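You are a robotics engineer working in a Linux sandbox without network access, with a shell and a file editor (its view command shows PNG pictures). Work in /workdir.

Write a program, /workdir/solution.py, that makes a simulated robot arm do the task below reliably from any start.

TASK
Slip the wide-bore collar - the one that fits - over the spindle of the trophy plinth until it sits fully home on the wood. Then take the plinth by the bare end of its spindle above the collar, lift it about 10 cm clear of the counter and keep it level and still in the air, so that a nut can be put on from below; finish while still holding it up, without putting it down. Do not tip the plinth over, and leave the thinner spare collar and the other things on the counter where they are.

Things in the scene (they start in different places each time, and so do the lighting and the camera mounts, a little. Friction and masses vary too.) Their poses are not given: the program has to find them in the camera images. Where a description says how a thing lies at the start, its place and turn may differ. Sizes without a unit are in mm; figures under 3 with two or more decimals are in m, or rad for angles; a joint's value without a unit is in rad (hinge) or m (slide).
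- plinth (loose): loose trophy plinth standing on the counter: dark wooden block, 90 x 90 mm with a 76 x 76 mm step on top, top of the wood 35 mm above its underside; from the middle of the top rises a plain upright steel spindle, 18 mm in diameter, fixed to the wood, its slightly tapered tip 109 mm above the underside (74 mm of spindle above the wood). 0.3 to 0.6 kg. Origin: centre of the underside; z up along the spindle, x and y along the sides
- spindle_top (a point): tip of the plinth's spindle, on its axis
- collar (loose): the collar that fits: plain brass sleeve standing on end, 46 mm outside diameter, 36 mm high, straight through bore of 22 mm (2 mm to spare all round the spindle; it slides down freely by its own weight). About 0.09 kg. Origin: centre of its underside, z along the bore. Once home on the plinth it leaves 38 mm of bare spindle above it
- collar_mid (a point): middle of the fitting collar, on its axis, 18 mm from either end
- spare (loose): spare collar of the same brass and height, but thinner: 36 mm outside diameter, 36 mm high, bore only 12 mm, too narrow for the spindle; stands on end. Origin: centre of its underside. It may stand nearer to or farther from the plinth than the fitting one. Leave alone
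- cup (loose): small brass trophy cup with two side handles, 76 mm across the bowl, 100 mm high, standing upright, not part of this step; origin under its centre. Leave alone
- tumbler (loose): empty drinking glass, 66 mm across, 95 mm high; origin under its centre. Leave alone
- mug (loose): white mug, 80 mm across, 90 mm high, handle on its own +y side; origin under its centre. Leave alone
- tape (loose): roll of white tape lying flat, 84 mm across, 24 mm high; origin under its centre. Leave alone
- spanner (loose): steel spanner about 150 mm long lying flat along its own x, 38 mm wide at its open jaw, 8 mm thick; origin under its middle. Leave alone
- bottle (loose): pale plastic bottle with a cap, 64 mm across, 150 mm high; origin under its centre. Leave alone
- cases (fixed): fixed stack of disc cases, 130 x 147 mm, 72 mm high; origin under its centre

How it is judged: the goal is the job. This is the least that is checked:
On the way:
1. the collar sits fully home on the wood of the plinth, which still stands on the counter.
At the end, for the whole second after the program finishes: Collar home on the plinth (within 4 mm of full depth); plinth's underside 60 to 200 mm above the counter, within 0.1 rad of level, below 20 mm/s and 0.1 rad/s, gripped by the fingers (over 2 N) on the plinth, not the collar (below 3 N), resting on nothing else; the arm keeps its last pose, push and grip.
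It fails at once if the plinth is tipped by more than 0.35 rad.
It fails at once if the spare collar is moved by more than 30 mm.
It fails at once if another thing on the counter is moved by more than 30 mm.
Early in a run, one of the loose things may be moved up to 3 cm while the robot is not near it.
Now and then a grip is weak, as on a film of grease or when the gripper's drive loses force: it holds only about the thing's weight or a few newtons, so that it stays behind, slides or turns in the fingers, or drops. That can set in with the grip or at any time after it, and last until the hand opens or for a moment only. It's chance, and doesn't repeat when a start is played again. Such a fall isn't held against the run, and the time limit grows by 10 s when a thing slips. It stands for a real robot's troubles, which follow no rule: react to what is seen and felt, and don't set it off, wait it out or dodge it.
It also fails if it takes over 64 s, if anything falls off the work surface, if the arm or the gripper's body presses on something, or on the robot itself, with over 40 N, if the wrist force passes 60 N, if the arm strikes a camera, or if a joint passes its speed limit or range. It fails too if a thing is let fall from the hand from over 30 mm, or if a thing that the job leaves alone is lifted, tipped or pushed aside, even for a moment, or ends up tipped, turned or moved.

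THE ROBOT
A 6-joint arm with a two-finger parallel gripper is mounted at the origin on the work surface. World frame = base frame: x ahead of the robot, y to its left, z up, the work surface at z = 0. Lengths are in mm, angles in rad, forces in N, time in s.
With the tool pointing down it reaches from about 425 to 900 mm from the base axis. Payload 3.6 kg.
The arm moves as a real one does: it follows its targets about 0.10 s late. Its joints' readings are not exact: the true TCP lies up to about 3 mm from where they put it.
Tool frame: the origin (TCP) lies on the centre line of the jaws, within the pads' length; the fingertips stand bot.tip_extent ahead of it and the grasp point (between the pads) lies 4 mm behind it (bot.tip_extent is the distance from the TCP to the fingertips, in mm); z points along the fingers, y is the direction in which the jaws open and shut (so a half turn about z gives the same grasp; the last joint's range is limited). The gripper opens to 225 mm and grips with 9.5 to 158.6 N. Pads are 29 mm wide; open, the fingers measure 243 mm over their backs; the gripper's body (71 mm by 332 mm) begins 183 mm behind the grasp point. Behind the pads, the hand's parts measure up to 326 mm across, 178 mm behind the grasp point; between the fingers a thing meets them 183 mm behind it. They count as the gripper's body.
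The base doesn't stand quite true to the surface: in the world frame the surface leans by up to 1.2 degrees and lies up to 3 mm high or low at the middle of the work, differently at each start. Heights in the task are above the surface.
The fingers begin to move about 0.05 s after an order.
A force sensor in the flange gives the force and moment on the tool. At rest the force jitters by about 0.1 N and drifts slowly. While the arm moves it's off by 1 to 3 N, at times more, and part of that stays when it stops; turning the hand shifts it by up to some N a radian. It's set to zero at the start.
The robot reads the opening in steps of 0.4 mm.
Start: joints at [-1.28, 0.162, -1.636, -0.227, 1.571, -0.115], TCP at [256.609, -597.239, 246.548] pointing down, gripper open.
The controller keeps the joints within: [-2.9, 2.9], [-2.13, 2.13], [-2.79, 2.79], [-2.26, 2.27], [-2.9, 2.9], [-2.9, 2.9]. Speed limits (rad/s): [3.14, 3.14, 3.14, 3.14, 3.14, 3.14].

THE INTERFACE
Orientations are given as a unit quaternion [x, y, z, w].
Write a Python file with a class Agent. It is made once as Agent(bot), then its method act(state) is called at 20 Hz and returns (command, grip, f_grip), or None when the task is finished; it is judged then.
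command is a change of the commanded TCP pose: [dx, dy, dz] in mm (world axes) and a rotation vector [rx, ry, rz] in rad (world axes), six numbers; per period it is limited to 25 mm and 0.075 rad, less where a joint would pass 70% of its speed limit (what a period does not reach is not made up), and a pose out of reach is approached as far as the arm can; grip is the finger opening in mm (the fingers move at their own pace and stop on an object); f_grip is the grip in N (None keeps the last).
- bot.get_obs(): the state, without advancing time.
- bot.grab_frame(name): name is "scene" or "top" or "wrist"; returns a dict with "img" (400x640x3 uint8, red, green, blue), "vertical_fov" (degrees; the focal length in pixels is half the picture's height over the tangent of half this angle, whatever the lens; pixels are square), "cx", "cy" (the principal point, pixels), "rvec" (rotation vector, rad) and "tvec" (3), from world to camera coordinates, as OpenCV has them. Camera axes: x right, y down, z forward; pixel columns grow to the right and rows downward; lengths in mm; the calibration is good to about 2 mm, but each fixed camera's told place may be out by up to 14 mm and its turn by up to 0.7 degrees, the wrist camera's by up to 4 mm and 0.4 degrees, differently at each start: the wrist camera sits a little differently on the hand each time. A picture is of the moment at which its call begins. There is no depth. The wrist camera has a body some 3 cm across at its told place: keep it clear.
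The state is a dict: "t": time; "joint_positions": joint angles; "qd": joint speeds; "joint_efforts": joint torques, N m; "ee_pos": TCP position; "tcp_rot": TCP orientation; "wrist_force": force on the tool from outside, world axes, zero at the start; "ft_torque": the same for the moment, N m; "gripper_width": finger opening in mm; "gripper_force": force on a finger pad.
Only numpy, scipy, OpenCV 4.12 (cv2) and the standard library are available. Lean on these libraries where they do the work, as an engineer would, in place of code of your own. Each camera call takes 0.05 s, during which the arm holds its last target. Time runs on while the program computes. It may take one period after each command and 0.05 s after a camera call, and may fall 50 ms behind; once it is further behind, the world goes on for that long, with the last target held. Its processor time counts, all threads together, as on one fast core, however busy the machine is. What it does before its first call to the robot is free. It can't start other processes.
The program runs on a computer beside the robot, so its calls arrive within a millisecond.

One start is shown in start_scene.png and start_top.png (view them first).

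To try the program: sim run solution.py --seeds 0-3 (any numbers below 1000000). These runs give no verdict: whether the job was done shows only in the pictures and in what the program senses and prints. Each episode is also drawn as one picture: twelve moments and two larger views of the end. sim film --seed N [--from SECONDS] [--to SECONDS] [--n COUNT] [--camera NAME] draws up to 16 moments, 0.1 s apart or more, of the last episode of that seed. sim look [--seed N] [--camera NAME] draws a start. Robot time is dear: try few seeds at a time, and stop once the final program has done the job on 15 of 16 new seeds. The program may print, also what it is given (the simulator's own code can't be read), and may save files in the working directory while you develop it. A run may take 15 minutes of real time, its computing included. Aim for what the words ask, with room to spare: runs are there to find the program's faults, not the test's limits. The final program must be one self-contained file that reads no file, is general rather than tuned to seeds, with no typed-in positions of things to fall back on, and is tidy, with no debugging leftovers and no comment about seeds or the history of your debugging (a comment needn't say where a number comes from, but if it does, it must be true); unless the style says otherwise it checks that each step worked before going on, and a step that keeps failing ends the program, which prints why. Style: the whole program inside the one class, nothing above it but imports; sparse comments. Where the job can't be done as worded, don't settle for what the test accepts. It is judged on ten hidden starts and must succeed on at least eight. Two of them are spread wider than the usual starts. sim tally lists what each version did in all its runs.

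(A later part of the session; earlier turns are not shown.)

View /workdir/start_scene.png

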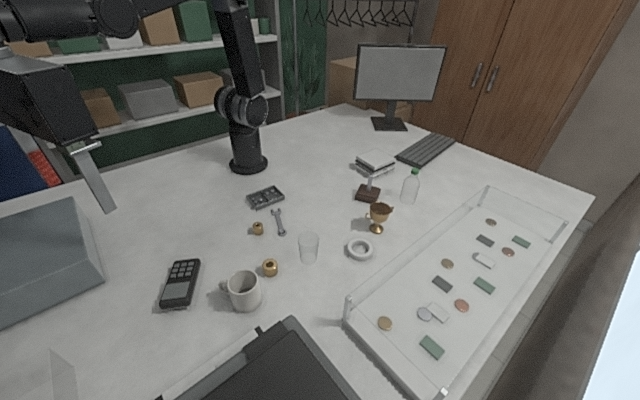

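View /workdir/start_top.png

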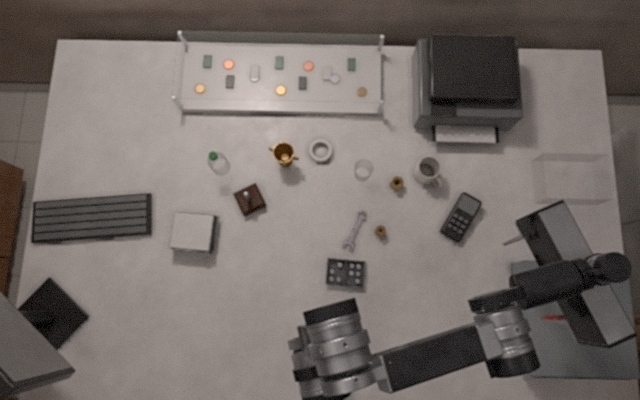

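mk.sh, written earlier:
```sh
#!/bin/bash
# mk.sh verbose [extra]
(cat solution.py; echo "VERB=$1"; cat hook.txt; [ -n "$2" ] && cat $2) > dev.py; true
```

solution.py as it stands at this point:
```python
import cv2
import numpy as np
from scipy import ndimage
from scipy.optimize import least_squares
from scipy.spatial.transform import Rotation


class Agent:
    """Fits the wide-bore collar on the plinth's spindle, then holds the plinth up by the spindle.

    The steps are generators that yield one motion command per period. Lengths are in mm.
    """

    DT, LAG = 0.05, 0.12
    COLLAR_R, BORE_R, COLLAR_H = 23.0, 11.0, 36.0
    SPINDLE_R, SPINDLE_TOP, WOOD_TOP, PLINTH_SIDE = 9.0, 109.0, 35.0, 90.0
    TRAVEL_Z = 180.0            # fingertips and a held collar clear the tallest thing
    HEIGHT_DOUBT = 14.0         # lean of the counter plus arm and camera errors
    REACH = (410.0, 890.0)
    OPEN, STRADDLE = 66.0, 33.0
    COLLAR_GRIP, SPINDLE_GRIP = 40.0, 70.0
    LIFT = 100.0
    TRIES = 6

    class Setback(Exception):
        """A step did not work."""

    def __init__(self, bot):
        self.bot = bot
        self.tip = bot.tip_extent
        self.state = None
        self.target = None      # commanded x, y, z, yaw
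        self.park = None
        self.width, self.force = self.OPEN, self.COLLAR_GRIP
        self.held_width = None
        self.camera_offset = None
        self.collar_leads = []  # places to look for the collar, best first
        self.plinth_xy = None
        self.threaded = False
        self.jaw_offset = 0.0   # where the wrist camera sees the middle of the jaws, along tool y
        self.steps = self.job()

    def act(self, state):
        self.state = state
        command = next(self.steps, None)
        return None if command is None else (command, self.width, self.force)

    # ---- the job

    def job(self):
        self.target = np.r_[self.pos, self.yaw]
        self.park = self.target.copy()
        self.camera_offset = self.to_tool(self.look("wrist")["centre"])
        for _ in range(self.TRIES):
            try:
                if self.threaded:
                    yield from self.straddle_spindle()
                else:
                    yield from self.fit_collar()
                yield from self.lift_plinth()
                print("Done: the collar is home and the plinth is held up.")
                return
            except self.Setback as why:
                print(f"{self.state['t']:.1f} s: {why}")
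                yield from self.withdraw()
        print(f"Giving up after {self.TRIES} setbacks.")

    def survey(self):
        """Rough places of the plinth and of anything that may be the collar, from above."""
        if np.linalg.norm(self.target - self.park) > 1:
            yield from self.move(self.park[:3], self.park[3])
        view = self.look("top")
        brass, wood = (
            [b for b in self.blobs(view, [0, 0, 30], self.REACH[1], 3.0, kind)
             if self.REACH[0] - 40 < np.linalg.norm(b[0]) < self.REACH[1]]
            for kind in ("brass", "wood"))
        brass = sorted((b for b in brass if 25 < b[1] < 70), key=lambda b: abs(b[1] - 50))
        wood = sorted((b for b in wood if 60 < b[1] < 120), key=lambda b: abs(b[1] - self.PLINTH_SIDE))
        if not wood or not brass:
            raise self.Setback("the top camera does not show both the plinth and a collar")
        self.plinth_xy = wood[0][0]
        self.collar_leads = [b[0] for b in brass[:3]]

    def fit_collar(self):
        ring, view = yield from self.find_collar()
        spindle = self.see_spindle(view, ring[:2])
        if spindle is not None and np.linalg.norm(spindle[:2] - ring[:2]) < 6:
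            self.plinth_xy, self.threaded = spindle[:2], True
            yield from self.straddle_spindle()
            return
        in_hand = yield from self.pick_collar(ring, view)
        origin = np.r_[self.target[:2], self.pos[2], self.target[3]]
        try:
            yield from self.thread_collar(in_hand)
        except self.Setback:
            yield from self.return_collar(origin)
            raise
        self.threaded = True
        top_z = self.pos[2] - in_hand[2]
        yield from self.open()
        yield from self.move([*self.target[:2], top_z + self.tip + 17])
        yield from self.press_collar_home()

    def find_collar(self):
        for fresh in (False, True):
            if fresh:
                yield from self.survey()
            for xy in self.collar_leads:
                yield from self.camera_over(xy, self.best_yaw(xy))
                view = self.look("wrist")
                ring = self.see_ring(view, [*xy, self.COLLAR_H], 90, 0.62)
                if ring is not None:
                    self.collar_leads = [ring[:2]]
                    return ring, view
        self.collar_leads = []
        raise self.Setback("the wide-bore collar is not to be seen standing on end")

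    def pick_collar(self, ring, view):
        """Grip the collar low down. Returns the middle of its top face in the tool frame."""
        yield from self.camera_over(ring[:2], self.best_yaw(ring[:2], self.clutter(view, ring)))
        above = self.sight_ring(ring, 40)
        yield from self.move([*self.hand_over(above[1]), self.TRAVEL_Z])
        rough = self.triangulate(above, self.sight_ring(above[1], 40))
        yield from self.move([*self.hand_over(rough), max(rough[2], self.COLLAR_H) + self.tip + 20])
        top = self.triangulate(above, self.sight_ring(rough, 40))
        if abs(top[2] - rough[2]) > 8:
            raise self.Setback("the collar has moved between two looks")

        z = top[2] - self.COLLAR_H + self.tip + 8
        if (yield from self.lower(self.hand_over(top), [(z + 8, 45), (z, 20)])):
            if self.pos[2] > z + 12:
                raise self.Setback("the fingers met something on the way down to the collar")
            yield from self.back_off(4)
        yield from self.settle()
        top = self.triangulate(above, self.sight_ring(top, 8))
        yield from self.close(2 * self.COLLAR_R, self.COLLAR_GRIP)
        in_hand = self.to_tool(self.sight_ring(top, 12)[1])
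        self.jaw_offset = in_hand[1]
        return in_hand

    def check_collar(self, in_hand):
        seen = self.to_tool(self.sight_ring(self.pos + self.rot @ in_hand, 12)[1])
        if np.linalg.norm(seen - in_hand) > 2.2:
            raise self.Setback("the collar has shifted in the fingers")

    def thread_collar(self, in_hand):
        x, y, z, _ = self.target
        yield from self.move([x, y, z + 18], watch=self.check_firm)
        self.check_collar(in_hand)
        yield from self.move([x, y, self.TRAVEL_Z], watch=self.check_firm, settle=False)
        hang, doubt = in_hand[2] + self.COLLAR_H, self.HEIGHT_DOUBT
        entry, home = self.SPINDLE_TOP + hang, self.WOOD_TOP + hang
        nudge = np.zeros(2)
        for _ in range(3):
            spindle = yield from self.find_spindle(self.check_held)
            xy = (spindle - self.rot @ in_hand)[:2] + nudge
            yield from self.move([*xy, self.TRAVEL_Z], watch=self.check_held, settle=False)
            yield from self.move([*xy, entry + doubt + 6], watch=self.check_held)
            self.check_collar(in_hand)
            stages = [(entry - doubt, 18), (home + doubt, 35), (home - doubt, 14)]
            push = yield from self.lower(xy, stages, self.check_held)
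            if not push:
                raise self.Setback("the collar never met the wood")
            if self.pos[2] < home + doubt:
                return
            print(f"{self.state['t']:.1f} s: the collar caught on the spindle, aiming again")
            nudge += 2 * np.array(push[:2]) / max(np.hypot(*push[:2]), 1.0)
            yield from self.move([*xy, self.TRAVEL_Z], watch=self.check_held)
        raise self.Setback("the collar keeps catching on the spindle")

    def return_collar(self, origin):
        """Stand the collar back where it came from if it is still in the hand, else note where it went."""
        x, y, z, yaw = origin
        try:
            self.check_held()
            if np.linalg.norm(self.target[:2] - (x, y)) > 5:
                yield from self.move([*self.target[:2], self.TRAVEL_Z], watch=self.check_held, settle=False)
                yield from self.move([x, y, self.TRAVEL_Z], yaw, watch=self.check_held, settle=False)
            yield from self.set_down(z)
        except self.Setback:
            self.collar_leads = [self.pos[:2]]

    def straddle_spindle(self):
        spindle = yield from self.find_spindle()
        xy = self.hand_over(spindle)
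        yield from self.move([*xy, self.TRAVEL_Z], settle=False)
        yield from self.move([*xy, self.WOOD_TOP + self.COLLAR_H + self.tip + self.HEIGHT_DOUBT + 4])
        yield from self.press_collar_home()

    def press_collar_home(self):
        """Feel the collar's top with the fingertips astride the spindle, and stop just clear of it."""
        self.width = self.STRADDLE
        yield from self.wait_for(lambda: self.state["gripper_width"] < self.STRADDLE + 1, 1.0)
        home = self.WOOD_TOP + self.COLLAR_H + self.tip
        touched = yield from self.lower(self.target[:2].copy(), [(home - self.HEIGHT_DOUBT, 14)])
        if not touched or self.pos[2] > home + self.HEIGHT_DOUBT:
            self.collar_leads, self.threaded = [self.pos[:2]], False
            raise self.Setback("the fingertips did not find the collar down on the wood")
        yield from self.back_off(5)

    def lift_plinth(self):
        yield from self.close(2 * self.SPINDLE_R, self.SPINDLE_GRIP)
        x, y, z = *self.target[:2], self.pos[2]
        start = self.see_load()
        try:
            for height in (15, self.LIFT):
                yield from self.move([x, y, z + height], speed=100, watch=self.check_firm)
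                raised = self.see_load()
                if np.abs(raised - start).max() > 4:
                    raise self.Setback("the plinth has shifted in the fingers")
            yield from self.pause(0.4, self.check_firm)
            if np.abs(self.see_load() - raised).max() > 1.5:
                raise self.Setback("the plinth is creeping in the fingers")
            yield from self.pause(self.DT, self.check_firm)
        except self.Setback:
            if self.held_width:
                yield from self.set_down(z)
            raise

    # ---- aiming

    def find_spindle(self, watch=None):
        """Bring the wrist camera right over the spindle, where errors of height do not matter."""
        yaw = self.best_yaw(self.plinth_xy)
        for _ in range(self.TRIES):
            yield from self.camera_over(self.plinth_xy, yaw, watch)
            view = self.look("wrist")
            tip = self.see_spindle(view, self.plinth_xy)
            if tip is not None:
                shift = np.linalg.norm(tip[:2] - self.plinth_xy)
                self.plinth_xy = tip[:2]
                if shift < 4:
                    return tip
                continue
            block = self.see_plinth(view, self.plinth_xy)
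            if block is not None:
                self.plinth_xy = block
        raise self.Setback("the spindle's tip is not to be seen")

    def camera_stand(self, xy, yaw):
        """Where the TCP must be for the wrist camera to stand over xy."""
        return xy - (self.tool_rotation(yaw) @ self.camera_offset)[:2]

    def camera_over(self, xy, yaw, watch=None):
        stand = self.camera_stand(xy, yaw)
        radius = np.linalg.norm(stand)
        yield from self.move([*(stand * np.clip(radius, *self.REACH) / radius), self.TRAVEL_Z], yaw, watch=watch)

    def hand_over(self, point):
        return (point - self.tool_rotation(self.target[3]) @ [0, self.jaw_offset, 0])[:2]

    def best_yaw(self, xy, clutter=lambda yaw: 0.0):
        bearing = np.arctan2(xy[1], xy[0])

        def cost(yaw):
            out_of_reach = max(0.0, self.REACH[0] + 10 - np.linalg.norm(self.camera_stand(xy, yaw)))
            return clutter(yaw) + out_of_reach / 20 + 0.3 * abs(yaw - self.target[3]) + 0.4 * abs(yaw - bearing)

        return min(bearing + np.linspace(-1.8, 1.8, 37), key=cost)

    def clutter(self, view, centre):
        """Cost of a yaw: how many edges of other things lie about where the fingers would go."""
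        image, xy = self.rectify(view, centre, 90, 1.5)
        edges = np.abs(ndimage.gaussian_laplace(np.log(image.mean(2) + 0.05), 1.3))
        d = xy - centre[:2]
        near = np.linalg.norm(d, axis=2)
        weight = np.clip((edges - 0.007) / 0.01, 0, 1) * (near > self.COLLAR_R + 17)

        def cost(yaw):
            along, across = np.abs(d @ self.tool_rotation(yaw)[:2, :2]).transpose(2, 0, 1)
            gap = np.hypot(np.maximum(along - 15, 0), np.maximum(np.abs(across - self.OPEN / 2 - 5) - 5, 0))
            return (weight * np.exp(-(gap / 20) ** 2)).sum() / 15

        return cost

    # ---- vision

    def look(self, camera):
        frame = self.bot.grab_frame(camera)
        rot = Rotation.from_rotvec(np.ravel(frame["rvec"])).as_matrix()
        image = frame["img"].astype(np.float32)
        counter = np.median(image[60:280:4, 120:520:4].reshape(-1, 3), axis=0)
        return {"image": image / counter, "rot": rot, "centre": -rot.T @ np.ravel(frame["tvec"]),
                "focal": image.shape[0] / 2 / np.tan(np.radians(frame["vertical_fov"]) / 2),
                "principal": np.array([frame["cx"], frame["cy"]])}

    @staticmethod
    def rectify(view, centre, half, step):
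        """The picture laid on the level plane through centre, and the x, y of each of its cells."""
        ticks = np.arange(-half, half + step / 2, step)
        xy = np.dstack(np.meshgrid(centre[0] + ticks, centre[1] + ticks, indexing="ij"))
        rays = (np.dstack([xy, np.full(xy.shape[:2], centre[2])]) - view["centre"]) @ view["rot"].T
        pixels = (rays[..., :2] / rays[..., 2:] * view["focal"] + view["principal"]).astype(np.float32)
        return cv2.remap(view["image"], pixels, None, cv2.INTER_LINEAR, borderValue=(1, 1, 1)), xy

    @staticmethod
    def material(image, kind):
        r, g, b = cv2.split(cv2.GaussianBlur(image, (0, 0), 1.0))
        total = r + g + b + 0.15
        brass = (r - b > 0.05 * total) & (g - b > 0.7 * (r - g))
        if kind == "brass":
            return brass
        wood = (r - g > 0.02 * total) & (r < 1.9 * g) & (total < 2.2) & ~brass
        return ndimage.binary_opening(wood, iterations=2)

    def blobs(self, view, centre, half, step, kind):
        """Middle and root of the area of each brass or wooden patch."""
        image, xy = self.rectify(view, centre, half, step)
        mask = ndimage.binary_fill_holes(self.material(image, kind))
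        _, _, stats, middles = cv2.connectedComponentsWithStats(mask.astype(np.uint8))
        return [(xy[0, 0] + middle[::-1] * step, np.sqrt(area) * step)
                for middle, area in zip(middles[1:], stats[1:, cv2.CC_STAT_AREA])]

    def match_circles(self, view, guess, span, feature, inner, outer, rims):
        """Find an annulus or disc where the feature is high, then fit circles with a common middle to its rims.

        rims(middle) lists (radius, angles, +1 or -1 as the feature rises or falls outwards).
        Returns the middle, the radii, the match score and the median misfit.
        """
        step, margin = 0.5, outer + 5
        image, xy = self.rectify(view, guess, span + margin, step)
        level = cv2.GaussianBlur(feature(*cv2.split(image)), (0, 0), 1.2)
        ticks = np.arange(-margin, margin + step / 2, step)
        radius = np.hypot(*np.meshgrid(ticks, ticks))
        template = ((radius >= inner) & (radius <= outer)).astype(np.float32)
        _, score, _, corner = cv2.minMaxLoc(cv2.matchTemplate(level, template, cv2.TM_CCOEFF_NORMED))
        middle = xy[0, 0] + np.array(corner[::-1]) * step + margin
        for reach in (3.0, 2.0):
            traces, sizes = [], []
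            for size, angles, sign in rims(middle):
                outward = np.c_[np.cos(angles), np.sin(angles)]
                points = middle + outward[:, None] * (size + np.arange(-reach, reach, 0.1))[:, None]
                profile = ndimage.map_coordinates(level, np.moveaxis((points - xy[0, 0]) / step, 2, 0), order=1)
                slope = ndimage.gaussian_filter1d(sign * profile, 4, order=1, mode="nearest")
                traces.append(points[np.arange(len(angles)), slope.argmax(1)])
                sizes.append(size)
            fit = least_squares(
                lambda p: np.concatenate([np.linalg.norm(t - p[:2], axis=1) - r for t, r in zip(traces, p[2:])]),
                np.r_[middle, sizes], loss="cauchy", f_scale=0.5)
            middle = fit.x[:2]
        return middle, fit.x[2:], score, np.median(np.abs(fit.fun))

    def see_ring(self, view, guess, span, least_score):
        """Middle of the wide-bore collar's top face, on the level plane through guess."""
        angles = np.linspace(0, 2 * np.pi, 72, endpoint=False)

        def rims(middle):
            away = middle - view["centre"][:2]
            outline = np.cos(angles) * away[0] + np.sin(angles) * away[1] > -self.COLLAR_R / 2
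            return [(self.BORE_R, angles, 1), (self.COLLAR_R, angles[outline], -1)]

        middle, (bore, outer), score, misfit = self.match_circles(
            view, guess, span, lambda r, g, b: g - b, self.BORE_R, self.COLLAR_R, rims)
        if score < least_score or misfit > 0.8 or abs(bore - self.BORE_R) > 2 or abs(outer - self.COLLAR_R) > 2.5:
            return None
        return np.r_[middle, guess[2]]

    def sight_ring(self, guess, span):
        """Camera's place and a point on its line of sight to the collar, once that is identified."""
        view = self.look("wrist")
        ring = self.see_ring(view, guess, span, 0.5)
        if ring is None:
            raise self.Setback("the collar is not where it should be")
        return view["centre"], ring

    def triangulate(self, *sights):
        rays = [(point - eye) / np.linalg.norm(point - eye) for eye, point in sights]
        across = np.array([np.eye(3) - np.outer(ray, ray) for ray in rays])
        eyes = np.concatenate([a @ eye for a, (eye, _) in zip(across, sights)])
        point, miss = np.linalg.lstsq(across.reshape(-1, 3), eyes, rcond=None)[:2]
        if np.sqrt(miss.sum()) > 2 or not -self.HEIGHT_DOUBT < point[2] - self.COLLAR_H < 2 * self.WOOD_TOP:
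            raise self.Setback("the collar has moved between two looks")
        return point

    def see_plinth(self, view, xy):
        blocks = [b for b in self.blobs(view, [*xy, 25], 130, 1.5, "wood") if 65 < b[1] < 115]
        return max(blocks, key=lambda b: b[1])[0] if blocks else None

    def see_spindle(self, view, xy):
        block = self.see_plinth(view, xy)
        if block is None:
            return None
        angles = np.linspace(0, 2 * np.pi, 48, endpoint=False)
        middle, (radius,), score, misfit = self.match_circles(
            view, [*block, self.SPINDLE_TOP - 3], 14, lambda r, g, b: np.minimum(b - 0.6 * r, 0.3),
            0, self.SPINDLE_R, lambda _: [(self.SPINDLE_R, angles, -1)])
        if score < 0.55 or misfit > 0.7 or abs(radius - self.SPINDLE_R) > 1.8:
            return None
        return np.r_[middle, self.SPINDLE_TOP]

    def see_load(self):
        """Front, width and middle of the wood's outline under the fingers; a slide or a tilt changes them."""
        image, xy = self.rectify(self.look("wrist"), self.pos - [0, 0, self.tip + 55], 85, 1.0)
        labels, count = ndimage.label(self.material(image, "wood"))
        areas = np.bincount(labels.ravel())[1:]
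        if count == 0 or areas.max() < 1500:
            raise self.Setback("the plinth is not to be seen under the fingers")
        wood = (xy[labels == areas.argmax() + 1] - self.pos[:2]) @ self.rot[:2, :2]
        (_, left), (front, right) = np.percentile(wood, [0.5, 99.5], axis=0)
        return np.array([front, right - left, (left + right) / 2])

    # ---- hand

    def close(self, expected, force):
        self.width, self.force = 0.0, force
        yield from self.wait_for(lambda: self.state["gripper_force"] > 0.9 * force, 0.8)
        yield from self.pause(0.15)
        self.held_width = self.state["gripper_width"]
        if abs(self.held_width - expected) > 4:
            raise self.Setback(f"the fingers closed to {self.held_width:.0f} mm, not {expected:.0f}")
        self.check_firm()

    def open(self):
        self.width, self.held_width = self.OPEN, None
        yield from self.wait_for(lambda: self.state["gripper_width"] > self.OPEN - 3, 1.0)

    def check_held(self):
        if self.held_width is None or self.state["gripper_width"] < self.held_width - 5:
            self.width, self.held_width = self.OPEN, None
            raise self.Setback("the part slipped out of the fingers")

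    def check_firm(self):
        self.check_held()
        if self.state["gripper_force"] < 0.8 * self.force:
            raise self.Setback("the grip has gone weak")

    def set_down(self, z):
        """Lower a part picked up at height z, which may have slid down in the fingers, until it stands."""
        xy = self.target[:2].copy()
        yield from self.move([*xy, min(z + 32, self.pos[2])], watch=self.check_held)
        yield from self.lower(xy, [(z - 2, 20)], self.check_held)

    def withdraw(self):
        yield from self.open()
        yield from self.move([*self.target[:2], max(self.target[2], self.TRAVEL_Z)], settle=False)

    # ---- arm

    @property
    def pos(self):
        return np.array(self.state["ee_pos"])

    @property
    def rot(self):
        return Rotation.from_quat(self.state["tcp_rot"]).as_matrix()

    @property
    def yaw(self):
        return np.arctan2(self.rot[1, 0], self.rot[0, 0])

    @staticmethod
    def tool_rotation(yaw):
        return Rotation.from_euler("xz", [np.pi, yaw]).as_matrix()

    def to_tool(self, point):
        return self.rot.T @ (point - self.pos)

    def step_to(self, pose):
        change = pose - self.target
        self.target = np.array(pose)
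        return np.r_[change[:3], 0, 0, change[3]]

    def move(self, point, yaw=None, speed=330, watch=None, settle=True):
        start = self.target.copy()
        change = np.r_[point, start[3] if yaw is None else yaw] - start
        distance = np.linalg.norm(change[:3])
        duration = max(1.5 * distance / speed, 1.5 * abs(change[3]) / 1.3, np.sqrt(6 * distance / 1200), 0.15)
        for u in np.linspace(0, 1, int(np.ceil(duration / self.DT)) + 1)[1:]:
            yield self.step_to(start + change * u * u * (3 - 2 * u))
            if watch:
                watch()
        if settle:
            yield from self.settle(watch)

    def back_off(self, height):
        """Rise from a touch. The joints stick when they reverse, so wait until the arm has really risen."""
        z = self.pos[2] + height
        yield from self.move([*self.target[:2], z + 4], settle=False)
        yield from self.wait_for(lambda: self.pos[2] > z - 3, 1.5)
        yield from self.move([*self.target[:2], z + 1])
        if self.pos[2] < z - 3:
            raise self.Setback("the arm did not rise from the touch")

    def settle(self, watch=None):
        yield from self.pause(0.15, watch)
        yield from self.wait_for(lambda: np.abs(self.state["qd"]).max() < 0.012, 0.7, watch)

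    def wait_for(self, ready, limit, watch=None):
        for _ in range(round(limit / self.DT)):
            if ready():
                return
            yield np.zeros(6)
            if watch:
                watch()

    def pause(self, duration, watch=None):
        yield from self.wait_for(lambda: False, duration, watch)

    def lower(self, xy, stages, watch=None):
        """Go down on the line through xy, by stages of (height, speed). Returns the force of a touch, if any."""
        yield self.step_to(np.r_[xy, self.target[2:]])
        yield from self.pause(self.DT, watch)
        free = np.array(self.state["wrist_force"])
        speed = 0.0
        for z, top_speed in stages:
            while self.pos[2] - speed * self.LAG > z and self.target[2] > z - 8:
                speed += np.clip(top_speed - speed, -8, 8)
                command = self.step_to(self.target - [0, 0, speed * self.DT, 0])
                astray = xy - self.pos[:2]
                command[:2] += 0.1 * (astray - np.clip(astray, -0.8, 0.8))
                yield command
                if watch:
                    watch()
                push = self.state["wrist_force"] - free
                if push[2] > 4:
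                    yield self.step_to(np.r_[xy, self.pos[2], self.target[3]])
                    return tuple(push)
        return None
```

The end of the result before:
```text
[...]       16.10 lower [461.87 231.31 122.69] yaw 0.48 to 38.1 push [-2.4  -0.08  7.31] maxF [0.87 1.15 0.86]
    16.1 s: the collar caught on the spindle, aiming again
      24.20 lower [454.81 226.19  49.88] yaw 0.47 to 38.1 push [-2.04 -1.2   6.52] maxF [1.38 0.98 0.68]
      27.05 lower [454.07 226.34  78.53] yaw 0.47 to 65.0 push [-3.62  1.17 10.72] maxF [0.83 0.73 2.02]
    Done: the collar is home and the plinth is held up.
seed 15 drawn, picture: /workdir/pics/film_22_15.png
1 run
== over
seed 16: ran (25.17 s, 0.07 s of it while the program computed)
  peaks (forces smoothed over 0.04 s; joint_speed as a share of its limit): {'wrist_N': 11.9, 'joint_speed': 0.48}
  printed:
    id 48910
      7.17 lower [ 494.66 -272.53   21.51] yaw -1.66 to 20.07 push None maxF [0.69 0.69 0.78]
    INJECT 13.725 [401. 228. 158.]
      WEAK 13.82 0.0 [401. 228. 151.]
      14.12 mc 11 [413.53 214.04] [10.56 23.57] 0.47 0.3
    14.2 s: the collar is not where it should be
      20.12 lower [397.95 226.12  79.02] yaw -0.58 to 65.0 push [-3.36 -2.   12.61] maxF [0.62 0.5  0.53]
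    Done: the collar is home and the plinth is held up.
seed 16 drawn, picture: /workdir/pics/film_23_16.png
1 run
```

```bash
cd /workdir; python3 -c "
import cv2,numpy as np,pickle
I=[]
for f in('48931','48921','48930'):
  L,T=pickle.load(open('d/r_%s.pk'%f,'rb'))
  I.append(np.hstack([np.clip(L[k][2]['image'][...,::-1].astype('f4')*160,0,255).astype('u1') for k in (9,10)]))
cv2.imwrite('m.png',np.vstack(I))"; sim film --seed 10 --from 10.3 --to 11.4 --n 12 --camera wrist
```

View /workdir/m.png

```text
picture: /workdir/pics/part_1_10.png
```

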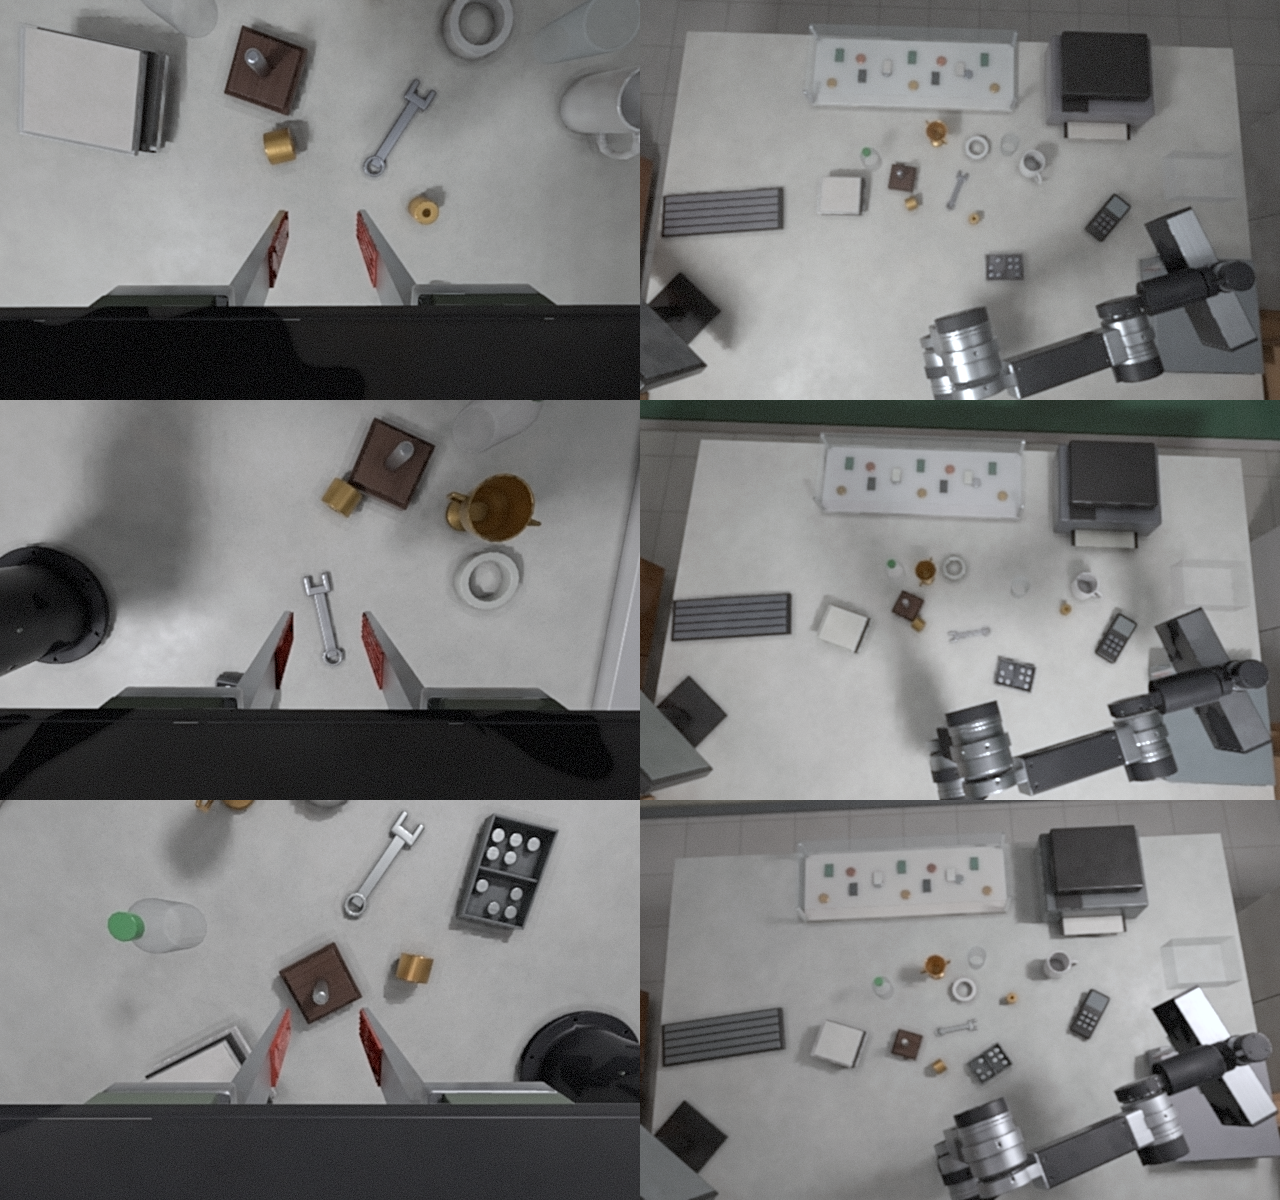

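```bash
cd /workdir; cp solution.py v1.py; python3 - <<'E'
s=open('solution.py').read()
def sub(a,b,new):
    global s
    i=s.index(a); j=s.index(b,i); s=s[:i]+new+s[j:]
def rep(a,b,n=1):
    global s
    assert s.count(a)==n,(a,s.count(a)); s=s.replace(a,b)
rep("    LIFT = 100.0\n","    LIFT = 100.0\n    LEAN = 0.5                  # leaning from +LEAN to -LEAN takes a lying collar past its tipping point\n    WRIST_BACK = 430.0          # rough distance from the TCP to the wrist\n")
rep("        self.target = None      # commanded x, y, z, yaw\n","        self.target = None      # x, y, z, yaw, lean about the jaws' axis\n        self.sent = None        # position and rotation that the commands so far add up to\n")
rep("        self.threaded = False\n","        self.threaded = False\n        self.clear_spot = None  # where the collar first stood, and the clutter about it\n")
rep("        self.target = np.r_[self.pos, self.yaw]\n","        self.target = np.r_[self.pos, np.arctan2(self.rot[1, 0], self.rot[0, 0]), 0]\n        self.sent = self.pos, self.rot\n")
sub("    def fit_collar","        spindle = self.see_spindle",'''    def fit_collar(self):
        ring, view = yield from self.find_collar()
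''')
sub("    def find_collar","        above = self.sight_ring",'''    def find_collar(self):
        for fresh in (False, True):
            if fresh:
                yield from self.survey()
            for xy in self.collar_leads:
                found = yield from self.follow_lead(xy)
                if found:
                    self.collar_leads = [found[0][:2]]
                    return found
        self.collar_leads = []
        raise self.Setback("the wide-bore collar is not to be seen")

    def follow_lead(self, xy):
        """Look for the collar about xy, standing it up if it has fallen on its side."""
        for _ in range(4):
            yield from self.camera_over(xy, self.best_yaw(xy))
            view = self.look("wrist")
            ring = self.see_ring(view, [*xy, self.COLLAR_H], 90, 0.62)
            if ring is not None:
                return ring, view
            brass = [b[0] for b in self.blobs(view, [*xy, 30], 170, 1.5, "brass") if 37 < b[1] < 58]
            if not brass or not self.clear_spot:
                return None
            nearest = min(brass, key=lambda b: np.linalg.norm(b - xy))
            if np.linalg.norm(nearest - xy) > 20:
                xy = nearest
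                continue
            lying = self.see_lying(view, nearest)
            if lying is None:
                return None
            self.collar_leads = [nearest]
            xy = yield from self.stand_collar_up(*lying, view)
        return None

    def stand_collar_up(self, middle, axis, view):
        """Take a lying collar to the clear spot and tip it on end there. Returns the spot."""
        print(f"{self.state['t']:.1f} s: the collar lies on its side, standing it up")
        clutter = self.clutter(view, middle)
        spot, spot_clutter = self.clear_spot

        def cost(xy, clutter, yaw, lean):
            wrist = xy - self.WRIST_BACK * self.tool_rotation(yaw, lean)[:2, 2]
            turn = abs(yaw - np.arctan2(xy[1], xy[0]))
            return clutter(yaw, lean) + max(0, self.REACH[0] - np.linalg.norm(wrist)) / 5 + turn + 99 * (turn > 2.2)

        # If its round sides are hemmed in, it is first carried into the open by its ends.
        in_the_open = np.linalg.norm(middle[:2] - spot[:2]) < 25
        grips = [(axis + k * np.pi, lean) for k in (-1, 0, 1) for lean in (self.LEAN, -self.LEAN)]
        grips += [] if in_the_open else [(axis + k * np.pi, 0) for k in (-1.5, -0.5, 0.5, 1.5)]
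        yaw, lean = min(grips, key=lambda g: cost(middle[:2], clutter, *g) + 15 * (g[1] == 0))
        spot_yaw = min(np.arange(-np.pi, np.pi, 0.1), key=lambda y: cost(spot[:2], spot_clutter, y, -lean))

        yield from self.move([*self.target[:2], self.TRAVEL_Z + 10], settle=False)
        xy = self.hand_over(middle, yaw)
        yield from self.move([*xy, self.TRAVEL_Z + 10], yaw, lean, settle=False)
        yield from self.move([*xy, spot[2] + 80])
        if (yield from self.lower(xy, [(spot[2] + 35, 30), (spot[2] + 20, 18)])):
            if self.pos[2] > spot[2] + 30:
                raise self.Setback("the fingers met something on the way down to the lying collar")
            yield from self.back_off(3)
        yield from self.close(2 * self.COLLAR_R if lean else self.COLLAR_H, self.COLLAR_GRIP)
        high = spot[2] + 60 if in_the_open else self.TRAVEL_Z + 25
        self.collar_leads = []
        yield from self.move([*xy, high], watch=self.check_held, settle=False)
        yield from self.move([*spot[:2], high], spot_yaw, -lean, watch=self.check_held, settle=False)
        yield from self.set_down(spot[2] + 15)
        yield from self.withdraw()
        return spot[:2]

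    def pick_collar(self, ring, view):
        """Grip the collar low down. Returns the middle of its top face in the tool frame."""
        clutter = self.clutter(view, ring)
        yield from self.camera_over(ring[:2], self.best_yaw(ring[:2], clutter))
''')
rep("        self.jaw_offset = in_hand[1]\n","        self.jaw_offset = in_hand[1]\n        self.clear_spot = self.clear_spot or (top - [0, 0, self.COLLAR_H], clutter)\n")
rep("x, y, z, _ = self.target\n","x, y, z = self.target[:3]\n")
sub("    def hand_over","    def best_yaw",'''    def hand_over(self, point, yaw=None):
        return (point - self.tool_rotation(self.target[3] if yaw is None else yaw) @ [0, self.jaw_offset, 0])[:2]

''')
sub("        def cost(yaw):\n            along","    # ---- vision",'''        def cost(yaw, lean=0.0):
            along, across = (d @ self.tool_rotation(yaw)[:2, :2]).transpose(2, 0, 1)
            overhang = -50 * np.sin(lean)
            gap = np.hypot(np.maximum(np.abs(along - overhang) - abs(overhang) - 15, 0),
                           np.maximum(np.abs(np.abs(across) - self.OPEN / 2 - 5) - 5, 0))
            return (weight * np.exp(-(gap / 20) ** 2)).sum() / 15

        return cost

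''')
rep("    def see_plinth",'''    def see_lying(self, view, xy):
        """Middle and heading of the axis of a collar on its side, which from above is an oblong."""
        image, grid = self.rectify(view, [*xy, self.COLLAR_R + 6], 45, 0.5)
        labels, count = ndimage.label(ndimage.binary_fill_holes(self.material(image, "brass")))
        if count == 0:
            return None
        cells = grid[labels == np.bincount(labels.ravel())[1:].argmax() + 1]
        middle, sides, angle = cv2.minAreaRect(cells.astype(np.float32))
        length, diameter = sorted(sides)
        oblong = len(cells) * 0.5 ** 2 > 0.83 * length * diameter and diameter > length + 2
        if not oblong or abs(length - self.COLLAR_H) > 6 or abs(diameter - 2 * self.COLLAR_R) > 5:
            return None
        return np.r_[middle, self.COLLAR_R], np.radians(angle - 90 * (sides[0] > sides[1]))

    def see_plinth''')
sub("    @property\n    def yaw","    def back_off",'''    @staticmethod
    def tool_rotation(yaw, lean=0.0):
        """Hand pointing down, its fingertips leant towards its own +x by lean."""
        return Rotation.from_euler("xyz", [np.pi, -lean, yaw]).as_matrix()

    def to_tool(self, point):
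        return self.rot.T @ (point - self.pos)

    def step_to(self, pose):
        self.target = np.array(pose)
        position, rotation = self.sent
        shift = pose[:3] - position
        turn = Rotation.from_matrix(self.tool_rotation(*pose[3:]) @ rotation.T).as_rotvec()
        shift /= max(1, np.linalg.norm(shift) / 22)
        turn /= max(1, np.linalg.norm(turn) / 0.07)
        self.sent = position + shift, Rotation.from_rotvec(turn).as_matrix() @ rotation
        return np.r_[shift, turn]

    def move(self, point, yaw=None, lean=None, speed=330, watch=None, settle=True):
        start = self.target.copy()
        change = np.r_[point, start[3] if yaw is None else yaw, start[4] if lean is None else lean] - start
        distance, turn = np.linalg.norm(change[:3]), np.hypot(change[3], 2 * change[4])
        duration = max(1.5 * distance / speed, 1.5 * turn / 1.3, np.sqrt(6 * distance / 1200), 0.15)
        for u in np.linspace(0, 1, int(np.ceil(duration / self.DT)) + 1)[1:]:
            yield self.step_to(start + change * u * u * (3 - 2 * u))
            if watch:
                watch()
        if settle:
            yield from self.settle(watch)

''')
rep('''< 0.012, 0.7, watch)
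''','''< 0.012, 0.7, watch)
        if np.linalg.norm(self.pos - self.target[:3]) > 12:
            self.sent, self.target[:3] = (self.pos, self.rot), self.pos
            raise self.Setback("the arm did not get to where it was sent")
''')
rep("np.r_[xy, self.pos[2], self.target[3]]","np.r_[xy, self.pos[2], self.target[3:]]")
rep("self.target - [0, 0, speed * self.DT, 0]","self.target - [0, 0, speed * self.DT, 0, 0]")
rep("max(self.target[2], self.TRAVEL_Z)], settle=False)\n","max(self.target[2], self.TRAVEL_Z)], settle=False)\n        yield from self.move(self.target[:3], lean=0, settle=False)\n")
open('solution.py','w').write(s)
h=open('hook.txt').read()
h+='''    def see_lying(s,*a):
        r=super().see_lying(*a); s.P('lying',*(r or [None])); return r
    def close(s,*a):
        if VERB: s.P('close',s.target,s.pos,s.state['joint_positions'])
        yield from super().close(*a)
'''
open('hook.txt','w').write(h)
E
cat > t8.py <<'E'
import pickle,numpy as np,solution,cv2
class B: tip_extent=8
a=solution.Agent(B());print(a.tool_rotation(0,.5).round(2))
o=cv2.minAreaRect
def m(x): r=o(x);print('   rect',np.round(r[1],1),round(len(x)/4/r[1][0]/r[1][1],2));return r
cv2.minAreaRect=m
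for f,ks in(('48931',[9,11,12]),('48921',[9,11,12,14]),('48930',[9,11])):
    L,T=pickle.load(open('d/r_%s.pk'%f,'rb'))
    for k in ks:
        v=dict(L[k][2]);v['image']=v['image'].astype('f4');c=v['centre'][:2]
        for b in a.blobs(v,[*c,30],170,1.5,'brass'):
            if 25<b[1]<65:
                print(f,k,(b[0]-c).round(),b[0].round(),round(b[1],1)); r=a.see_lying(v,b[0])
                if r: cl=a.clutter(v,r[0]);print('   ',r[1].round(2),[round(cl(r[1]+y,l),1) for y,l in((0,.5),(0,-.5),(1.57,0))])
E
python3 t8.py
```

```text
[[ 0.88 -0.    0.48]
 [ 0.   -1.   -0.  ]
 [ 0.48  0.   -0.88]]
48931 9 [ -82. -157.] [447. -51.] 32.1
   rect [48.9 38.7] 0.81
48931 9 [-35.  54.] [495. 160.] 43.9
   rect [47.2 45.2] 0.89
48931 11 [-4. -2.] [494. 159.] 42.8
   rect [47.7 41.5] 0.91
    -1.13 [np.float64(29.6), np.float64(37.7), np.float64(7.6)]
48931 12 [-2. -6.] [447. -66.] 34.6
   rect [36.8 40. ] 0.81
48921 9 [26. 41.] [450. 150.] 42.6
   rect [42.8 46.5] 0.9
48921 11 [10.  0.] [439. 156.] 42.2
   rect [42.6 45.9] 0.9
48921 11 [160. -21.] [590. 135.] 30.9
   rect [69.4 46.3] 0.69
48921 12 [10. -2.] [ 513. -362.] 33.5
   rect [36. 38.] 0.81
48921 14 [10.  0.] [439. 156.] 42.1
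   rect [42.2 45.8] 0.91
48921 14 [160. -21.] [590. 135.] 30.9
   rect [69.5 46.5] 0.69
48930 9 [-130.  -46.] [308.  78.] 43.7
   rect [50.3 41.7] 0.91
    -0.98 [np.float64(20.2), np.float64(16.3), np.float64(10.8)]
48930 11 [ -2. -10.] [ 531. -189.] 34.7
   rect [40.  36.5] 0.81
```

```bash
cd /workdir; cat > t9.py <<'E'
import pickle,numpy as np,solution,cv2
from scipy import ndimage
class B: tip_extent=8
a=solution.Agent(B());I=[]
for f,k,xy in(('48931',11,(494,159)),('48931',9,(495,160)),('48921',11,(439,156)),('48921',9,(450,150)),('48930',9,(308,78)),('48931',12,(447,-66))):
    L,T=pickle.load(open('d/r_%s.pk'%f,'rb'));v=dict(L[k][2]);v['image']=v['image'].astype('f4')
    im,g=a.rectify(v,[*xy,29],45,.5);y=cv2.GaussianBlur(im[...,1]-im[...,2],(0,0),1.5)
    m=a.material(im,'brass');m2=y>.5*np.median(y[m])
    l,n=ndimage.label(m2);c=g[l==np.bincount(l.ravel())[1:].argmax()+1];r=cv2.minAreaRect(c.astype('f4'));print(np.round(r[1],1),round(r[2]),len(c)/4/r[1][0]/r[1][1])
    I.append(np.vstack([np.clip(im[...,::-1]*170,0,255),np.dstack([np.clip(y*600+30,0,255)]*3),np.dstack([m*255,m2*255,m2*255])]))
cv2.imwrite('m.png',cv2.resize(np.hstack(I).astype('u1'),None,fx=1.4,fy=1.4))
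E
python3 t9.py
```

View /workdir/m.png

```text
[43.4 39. ] 25 0.9164562239160318
[43.7 41.3] 25 0.9055459840424068
[37.8 42.8] 55 0.9342864180637591
[39.4 43. ] 55 0.9260204956674865
[45.6 39.3] 33 0.9211732609747444
[35.4 36.8] 45 0.7649998861042857
```

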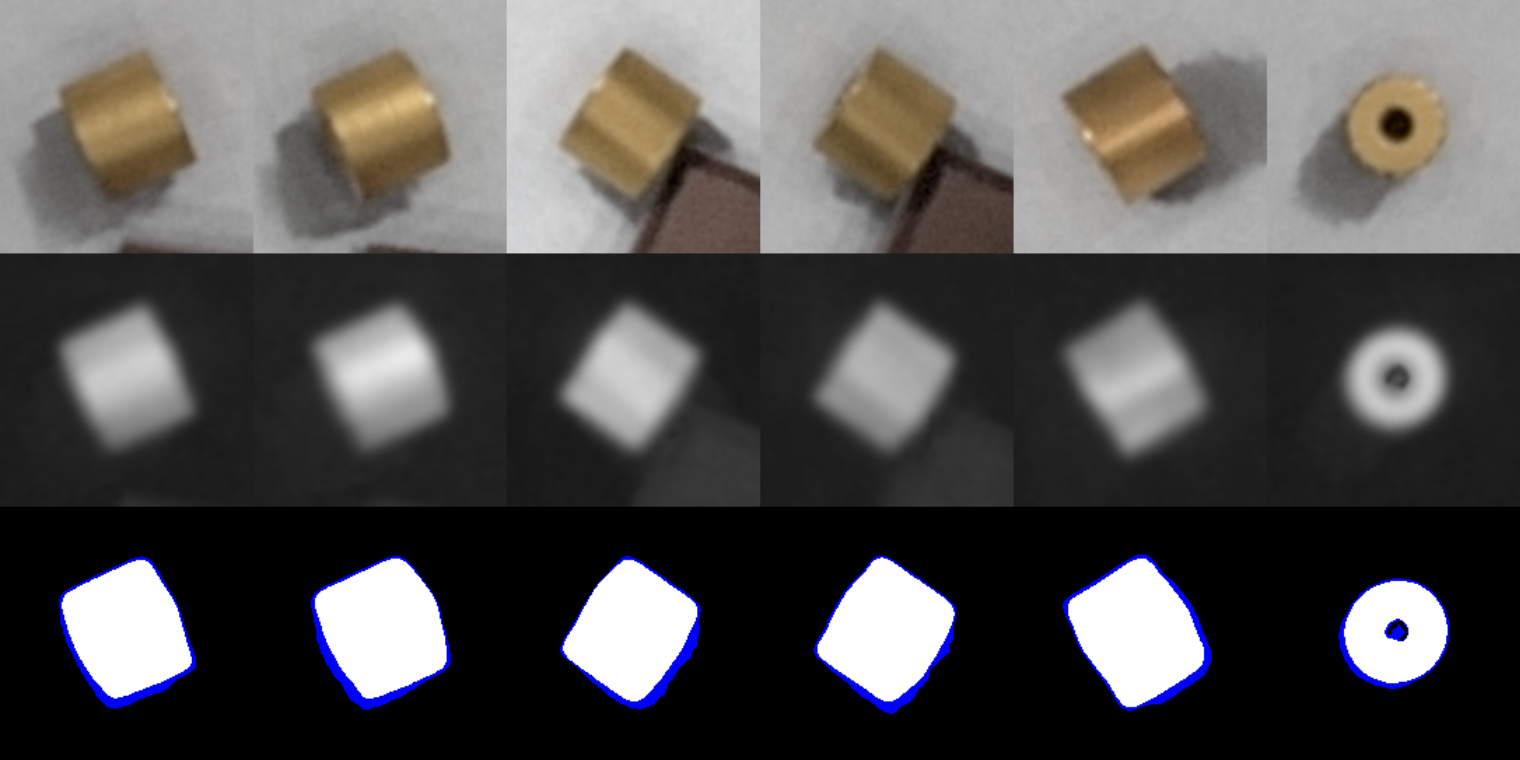

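```bash
cd /workdir; python3 - <<'E'
s=open('solution.py').read()
def sub(a,b,new):
    global s
    i=s.index(a); j=s.index(b,i); s=s[:i]+new+s[j:]
def rep(a,b,n=1):
    global s
    assert s.count(a)==n,(a,s.count(a)); s=s.replace(a,b)
sub("    def see_lying","    def see_plinth",'''    def see_lying(self, view, xy):
        """Middle and heading of a collar on its side: from above, an oblong shaded in stripes along its axis."""
        image, grid = self.rectify(view, [*xy, self.COLLAR_R + 6], 45, 0.5)
        yellow = cv2.GaussianBlur(image[..., 1] - image[..., 2], (0, 0), 1.5)
        core = np.linalg.norm(grid - xy, axis=2) < 14
        labels, _ = ndimage.label(yellow > 0.4 * np.median(yellow[core]))
        cells = grid[labels == np.bincount(labels[core]).argmax()]
        middle, sides, angle = cv2.minAreaRect(cells.astype(np.float32))
        if len(cells) * 0.5 ** 2 < 0.85 * np.prod(sides) or min(sides) < 33 or not 41 < max(sides) < 52:
            return None
        slopes = np.dstack(np.gradient(cv2.GaussianBlur(image.sum(2), (0, 0), 2)))[core]
        axis = min(np.radians([angle, angle - 90]), key=lambda a: np.abs(slopes @ [np.cos(a), np.sin(a)]).sum())
        return np.r_[middle, self.COLLAR_R], axis

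''')
rep("15 * (g[1] == 0)","25 * (g[1] == 0)")
rep("if self.REACH[0] - 40 < np","if self.REACH[0] - 110 < np")
open('solution.py','w').write(s)
E
python3 t8.py; rm d/r_*; ./mk.sh 0 inj.txt; echo "MODE='transit'" >> dev.py; sed -i "s/if VERB: s.P('close'/s.P('close'/" dev.py; sim run dev.py --seeds 10-12 | grep -v -e inhand -e load
```

```text
[[ 0.88 -0.    0.48]
 [ 0.   -1.   -0.  ]
 [ 0.48  0.   -0.88]]
48931 9 [ -82. -157.] [447. -51.] 32.1
   rect [47.1 37.2] 0.8
48931 9 [-35.  54.] [495. 160.] 43.9
   rect [43.  40.4] 0.91
    -1.13 [np.float64(27.0), np.float64(42.0), np.float64(12.0)]
48931 11 [-4. -2.] [494. 159.] 42.8
   rect [43.2 38.5] 0.92
    -1.11 [np.float64(28.0), np.float64(38.2), np.float64(8.0)]
48931 12 [-2. -6.] [447. -66.] 34.6
   rect [35.4 37.1] 0.77
48921 9 [26. 41.] [450. 150.] 42.6
   rect [39.7 43.3] 0.93
    0.97 [np.float64(12.7), np.float64(47.3), np.float64(19.8)]
48921 11 [10.  0.] [439. 156.] 42.2
   rect [38.2 43.2] 0.93
    0.96 [np.float64(9.8), np.float64(43.3), np.float64(17.2)]
48921 11 [160. -21.] [590. 135.] 30.9
   rect [69.1 45.6] 0.69
48921 12 [10. -2.] [ 513. -362.] 33.5
   rect [35. 36.] 0.77
48921 14 [10.  0.] [439. 156.] 42.1
   rect [38.4 43.4] 0.93
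    0.97 [np.float64(10.1), np.float64(43.7), np.float64(18.0)]
48921 14 [160. -21.] [590. 135.] 30.9
   rect [69.1 45.8] 0.69
48930 9 [-130.  -46.] [308.  78.] 43.7
   rect [45.9 39.4] 0.92
    -1.0 [np.float64(20.1), np.float64(17.0), np.float64(11.0)]
48930 11 [ -2. -10.] [ 531. -189.] 34.7
   rect [37.5 35.5] 0.77
seed 10: ran (52.45 s)
  peaks (forces smoothed over 0.04 s; joint_speed as a share of its limit): {'wrist_N': 13.68, 'joint_speed': 0.44}
  printed:
    id 48931
      7.40 lower [ 576.93 -186.76   15.  ] yaw -0.71 to 13.38 push None maxF [1.09 0.82 1.17]
      7.55 close [ 576.87 -186.27   12.65   -0.71    0.  ] [ 576.81 -186.7    13.16] [-0.44  0.39 -2.14 -0.97  1.57  0.28]
      WEAK 8.1 33.2 [ 577. -187.   13.]
      WEAK 9.15 32.3 [ 577. -187.   95.]
      WEAK 10.2 32.3 [560. -89. 181.]
    INJECT 10.4 [550. -27. 181.]
    10.8 s: the part slipped out of the fingers
      12.45 mc 9 [529.98  38.36] [ 9.38 21.8 ] 0.52 0.42
      13.20 mc 10 [531.15  37.87] [ 9.45 22.19] 0.57 0.53
      13.20 lying [530.25  38.39  23.  ] 1.15
    13.2 s: the collar lies on its side, standing it up
      18.85 lower [532.79  37.03  17.53] yaw 1.15 to 15.84 push None maxF [0.91 1.1  1.41]
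      18.85 close [ 5.3266e+02  3.7320e+01  1.5340e+01  1.1500e+00 -5.0000e-01] [532.79  37.03  17.53] [ 0.21  0.4  -1.98 -0.51  1.17 -0.88]
      25.95 lower [ 577.5  -187.16   23.  ] yaw -0.74 to 8.84 push [-1.57  0.34  7.89] maxF [0.99 0.71 1.26]
      34.10 lower [ 550.81 -161.9    14.81] yaw -0.78 to 12.76 push None maxF [0.9  0.77 1.26]
      34.25 close [ 550.22 -161.74   12.4    -0.78    0.  ] [ 550.76 -161.88   13.05] [-0.42  0.34 -2.24 -1.01  1.57  0.37]
      44.65 lower [590.23 192.51  50.35] yaw 0.3 to 37.91 push [-4.28 -0.27  9.82] maxF [1.02 0.84 1.4 ]
      47.45 lower [589.08 192.95  79.6 ] yaw 0.3 to 65.0 push [-1.83  0.15  9.99] maxF [1.12 1.14 1.65]
      48.10 close [5.8894e+02 1.9279e+02 8.5600e+01 3.0000e-01 0.0000e+00] [585.86 192.3   84.51] [ 0.2   0.27 -2.02 -0.72  1.57 -0.11]
    Done: the collar is home and the plinth is held up.
seed 11: ran (38.0 s)
  peaks (forces smoothed over 0.04 s; joint_speed as a share of its limit): {'wrist_N': 10.86, 'joint_speed': 0.49}
  printed:
    id 48921
      8.40 lower [ 487.48 -174.22   14.67] yaw 0.27 to 12.43 push None maxF [0.84 0.8  1.2 ]
      8.55 close [ 4.8735e+02 -1.7413e+02  1.2400e+01  2.7000e-01  0.0000e+00] [ 487.45 -174.2    12.92] [-0.49  0.25 -2.39 -1.08  1.57 -0.76]
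    INJECT 11.45 [454. -20. 183.]
      WEAK 11.55 0.0 [446.  11. 183.]
    11.9 s: the part slipped out of the fingers
      19.00 lower [494.9  114.23  13.7 ] yaw 1.42 to 12.16 push None maxF [1.13 0.73 1.54]
      19.15 close [494.8  114.38  11.4    1.42   0.  ] [494.81 114.22  11.92] [ 0.08  0.24 -2.42 -1.09  1.57 -1.35]
      29.95 lower [506.76 193.4   46.34] yaw 0.38 to 38.06 push [-1.54  0.12 11.03] maxF [1.37 1.48 3.84]
      32.85 lower [505.16 193.39  73.54] yaw 0.38 to 65.0 push [-2.39 -2.05  8.9 ] maxF [1.66 1.02 2.17]
      33.65 close [5.0533e+02 1.9320e+02 7.9540e+01 3.8000e-01 0.0000e+00] [503.82 193.08  80.22] [ 0.23  0.12 -2.24 -0.8   1.57 -0.15]
    Done: the collar is home and the plinth is held up.
seed 12: stopped at 64.00 s: out of time (64.0 s)
  peaks (forces smoothed over 0.04 s; joint_speed as a share of its limit): {'wrist_N': 13.44, 'joint_speed': 0.59}
  printed:
    id 48930
      8.40 lower [ 625.63 -150.63   23.55] yaw -1.64 to 21.71 push None maxF [0.88 0.68 1.24]
      8.55 close [ 625.64 -149.89   21.23   -1.64    0.  ] [ 625.52 -150.58   21.73] [-0.35  0.44 -2.02 -0.89  1.57  1.29]
    INJECT 11.55 [520.   4. 183.]
      WEAK 11.65 0.0 [503.  31. 184.]
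    12.0 s: the part slipped out of the fingers
      13.45 mc 9 [358.96  63.95] [ 9.09 22.  ] 0.54 0.16
      14.80 mc 10 [360.18  63.27] [ 9.08 21.97] 0.53 0.14
      14.80 lying [359.63  62.3   23.  ] 0.96
    14.8 s: the collar lies on its side, standing it up
    19.4 s: the arm did not get to where it was sent
      22.70 mc 11 [360.45  61.95] [ 9.25 21.86] 0.54 0.28
      22.70 lying [360.38  61.6   23.  ] 0.94
    22.7 s: the collar lies on its side, standing it up
      29.70 lower [359.66  61.24  27.16] yaw -0.63 to 25.37 push None maxF [0.8  1.09 0.86]
      29.70 close [360.16  61.29  24.87  -0.63   0.  ] [359.66  61.24  27.16] [-0.04 -0.13 -2.75 -1.05  1.57  0.59]
      35.35 lower [ 626.05 -150.32   30.82] yaw -1.64 to 18.37 push [-7.69  1.22 16.63] maxF [0.65 0.6  0.72]
      38.75 mc 12 [ 625.11 -148.21] [ 9.41 22.02] 0.51 0.46
      38.75 lying [ 624.97 -149.33   23.  ] -0.08
    38.8 s: the collar lies on its side, standing it up
      43.75 lower [ 624.46 -149.76   27.16] yaw -0.08 to 25.37 push None maxF [0.62 0.76 0.88]
      43.75 close [ 6.2494e+02 -1.4971e+02  2.4870e+01 -8.0000e-02 -5.0000e-01] [ 624.46 -149.76   27.16] [-0.29  0.73 -1.22  0.11  1.47 -0.19]
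      49.75 lower [ 626.41 -149.84   28.08] yaw 1.56 to 18.37 push [-3.57 -0.37 13.82] maxF [1.06 0.75 2.25]
      60.05 lower [ 623.09 -156.99   23.49] yaw -1.55 to 21.72 push None maxF [0.88 0.65 1.17]
      60.20 close [ 623.7  -156.43   21.     -1.55    0.  ] [ 622.98 -156.94   21.67] [-0.36  0.43 -2.03 -0.9   1.57  1.18]
seed 10 drawn, picture: /workdir/pics/film_26_10.png
seed 11 drawn, picture: /workdir/pics/film_26_11.png
seed 12 drawn, picture: /workdir/pics/film_26_12.png
3 run
```

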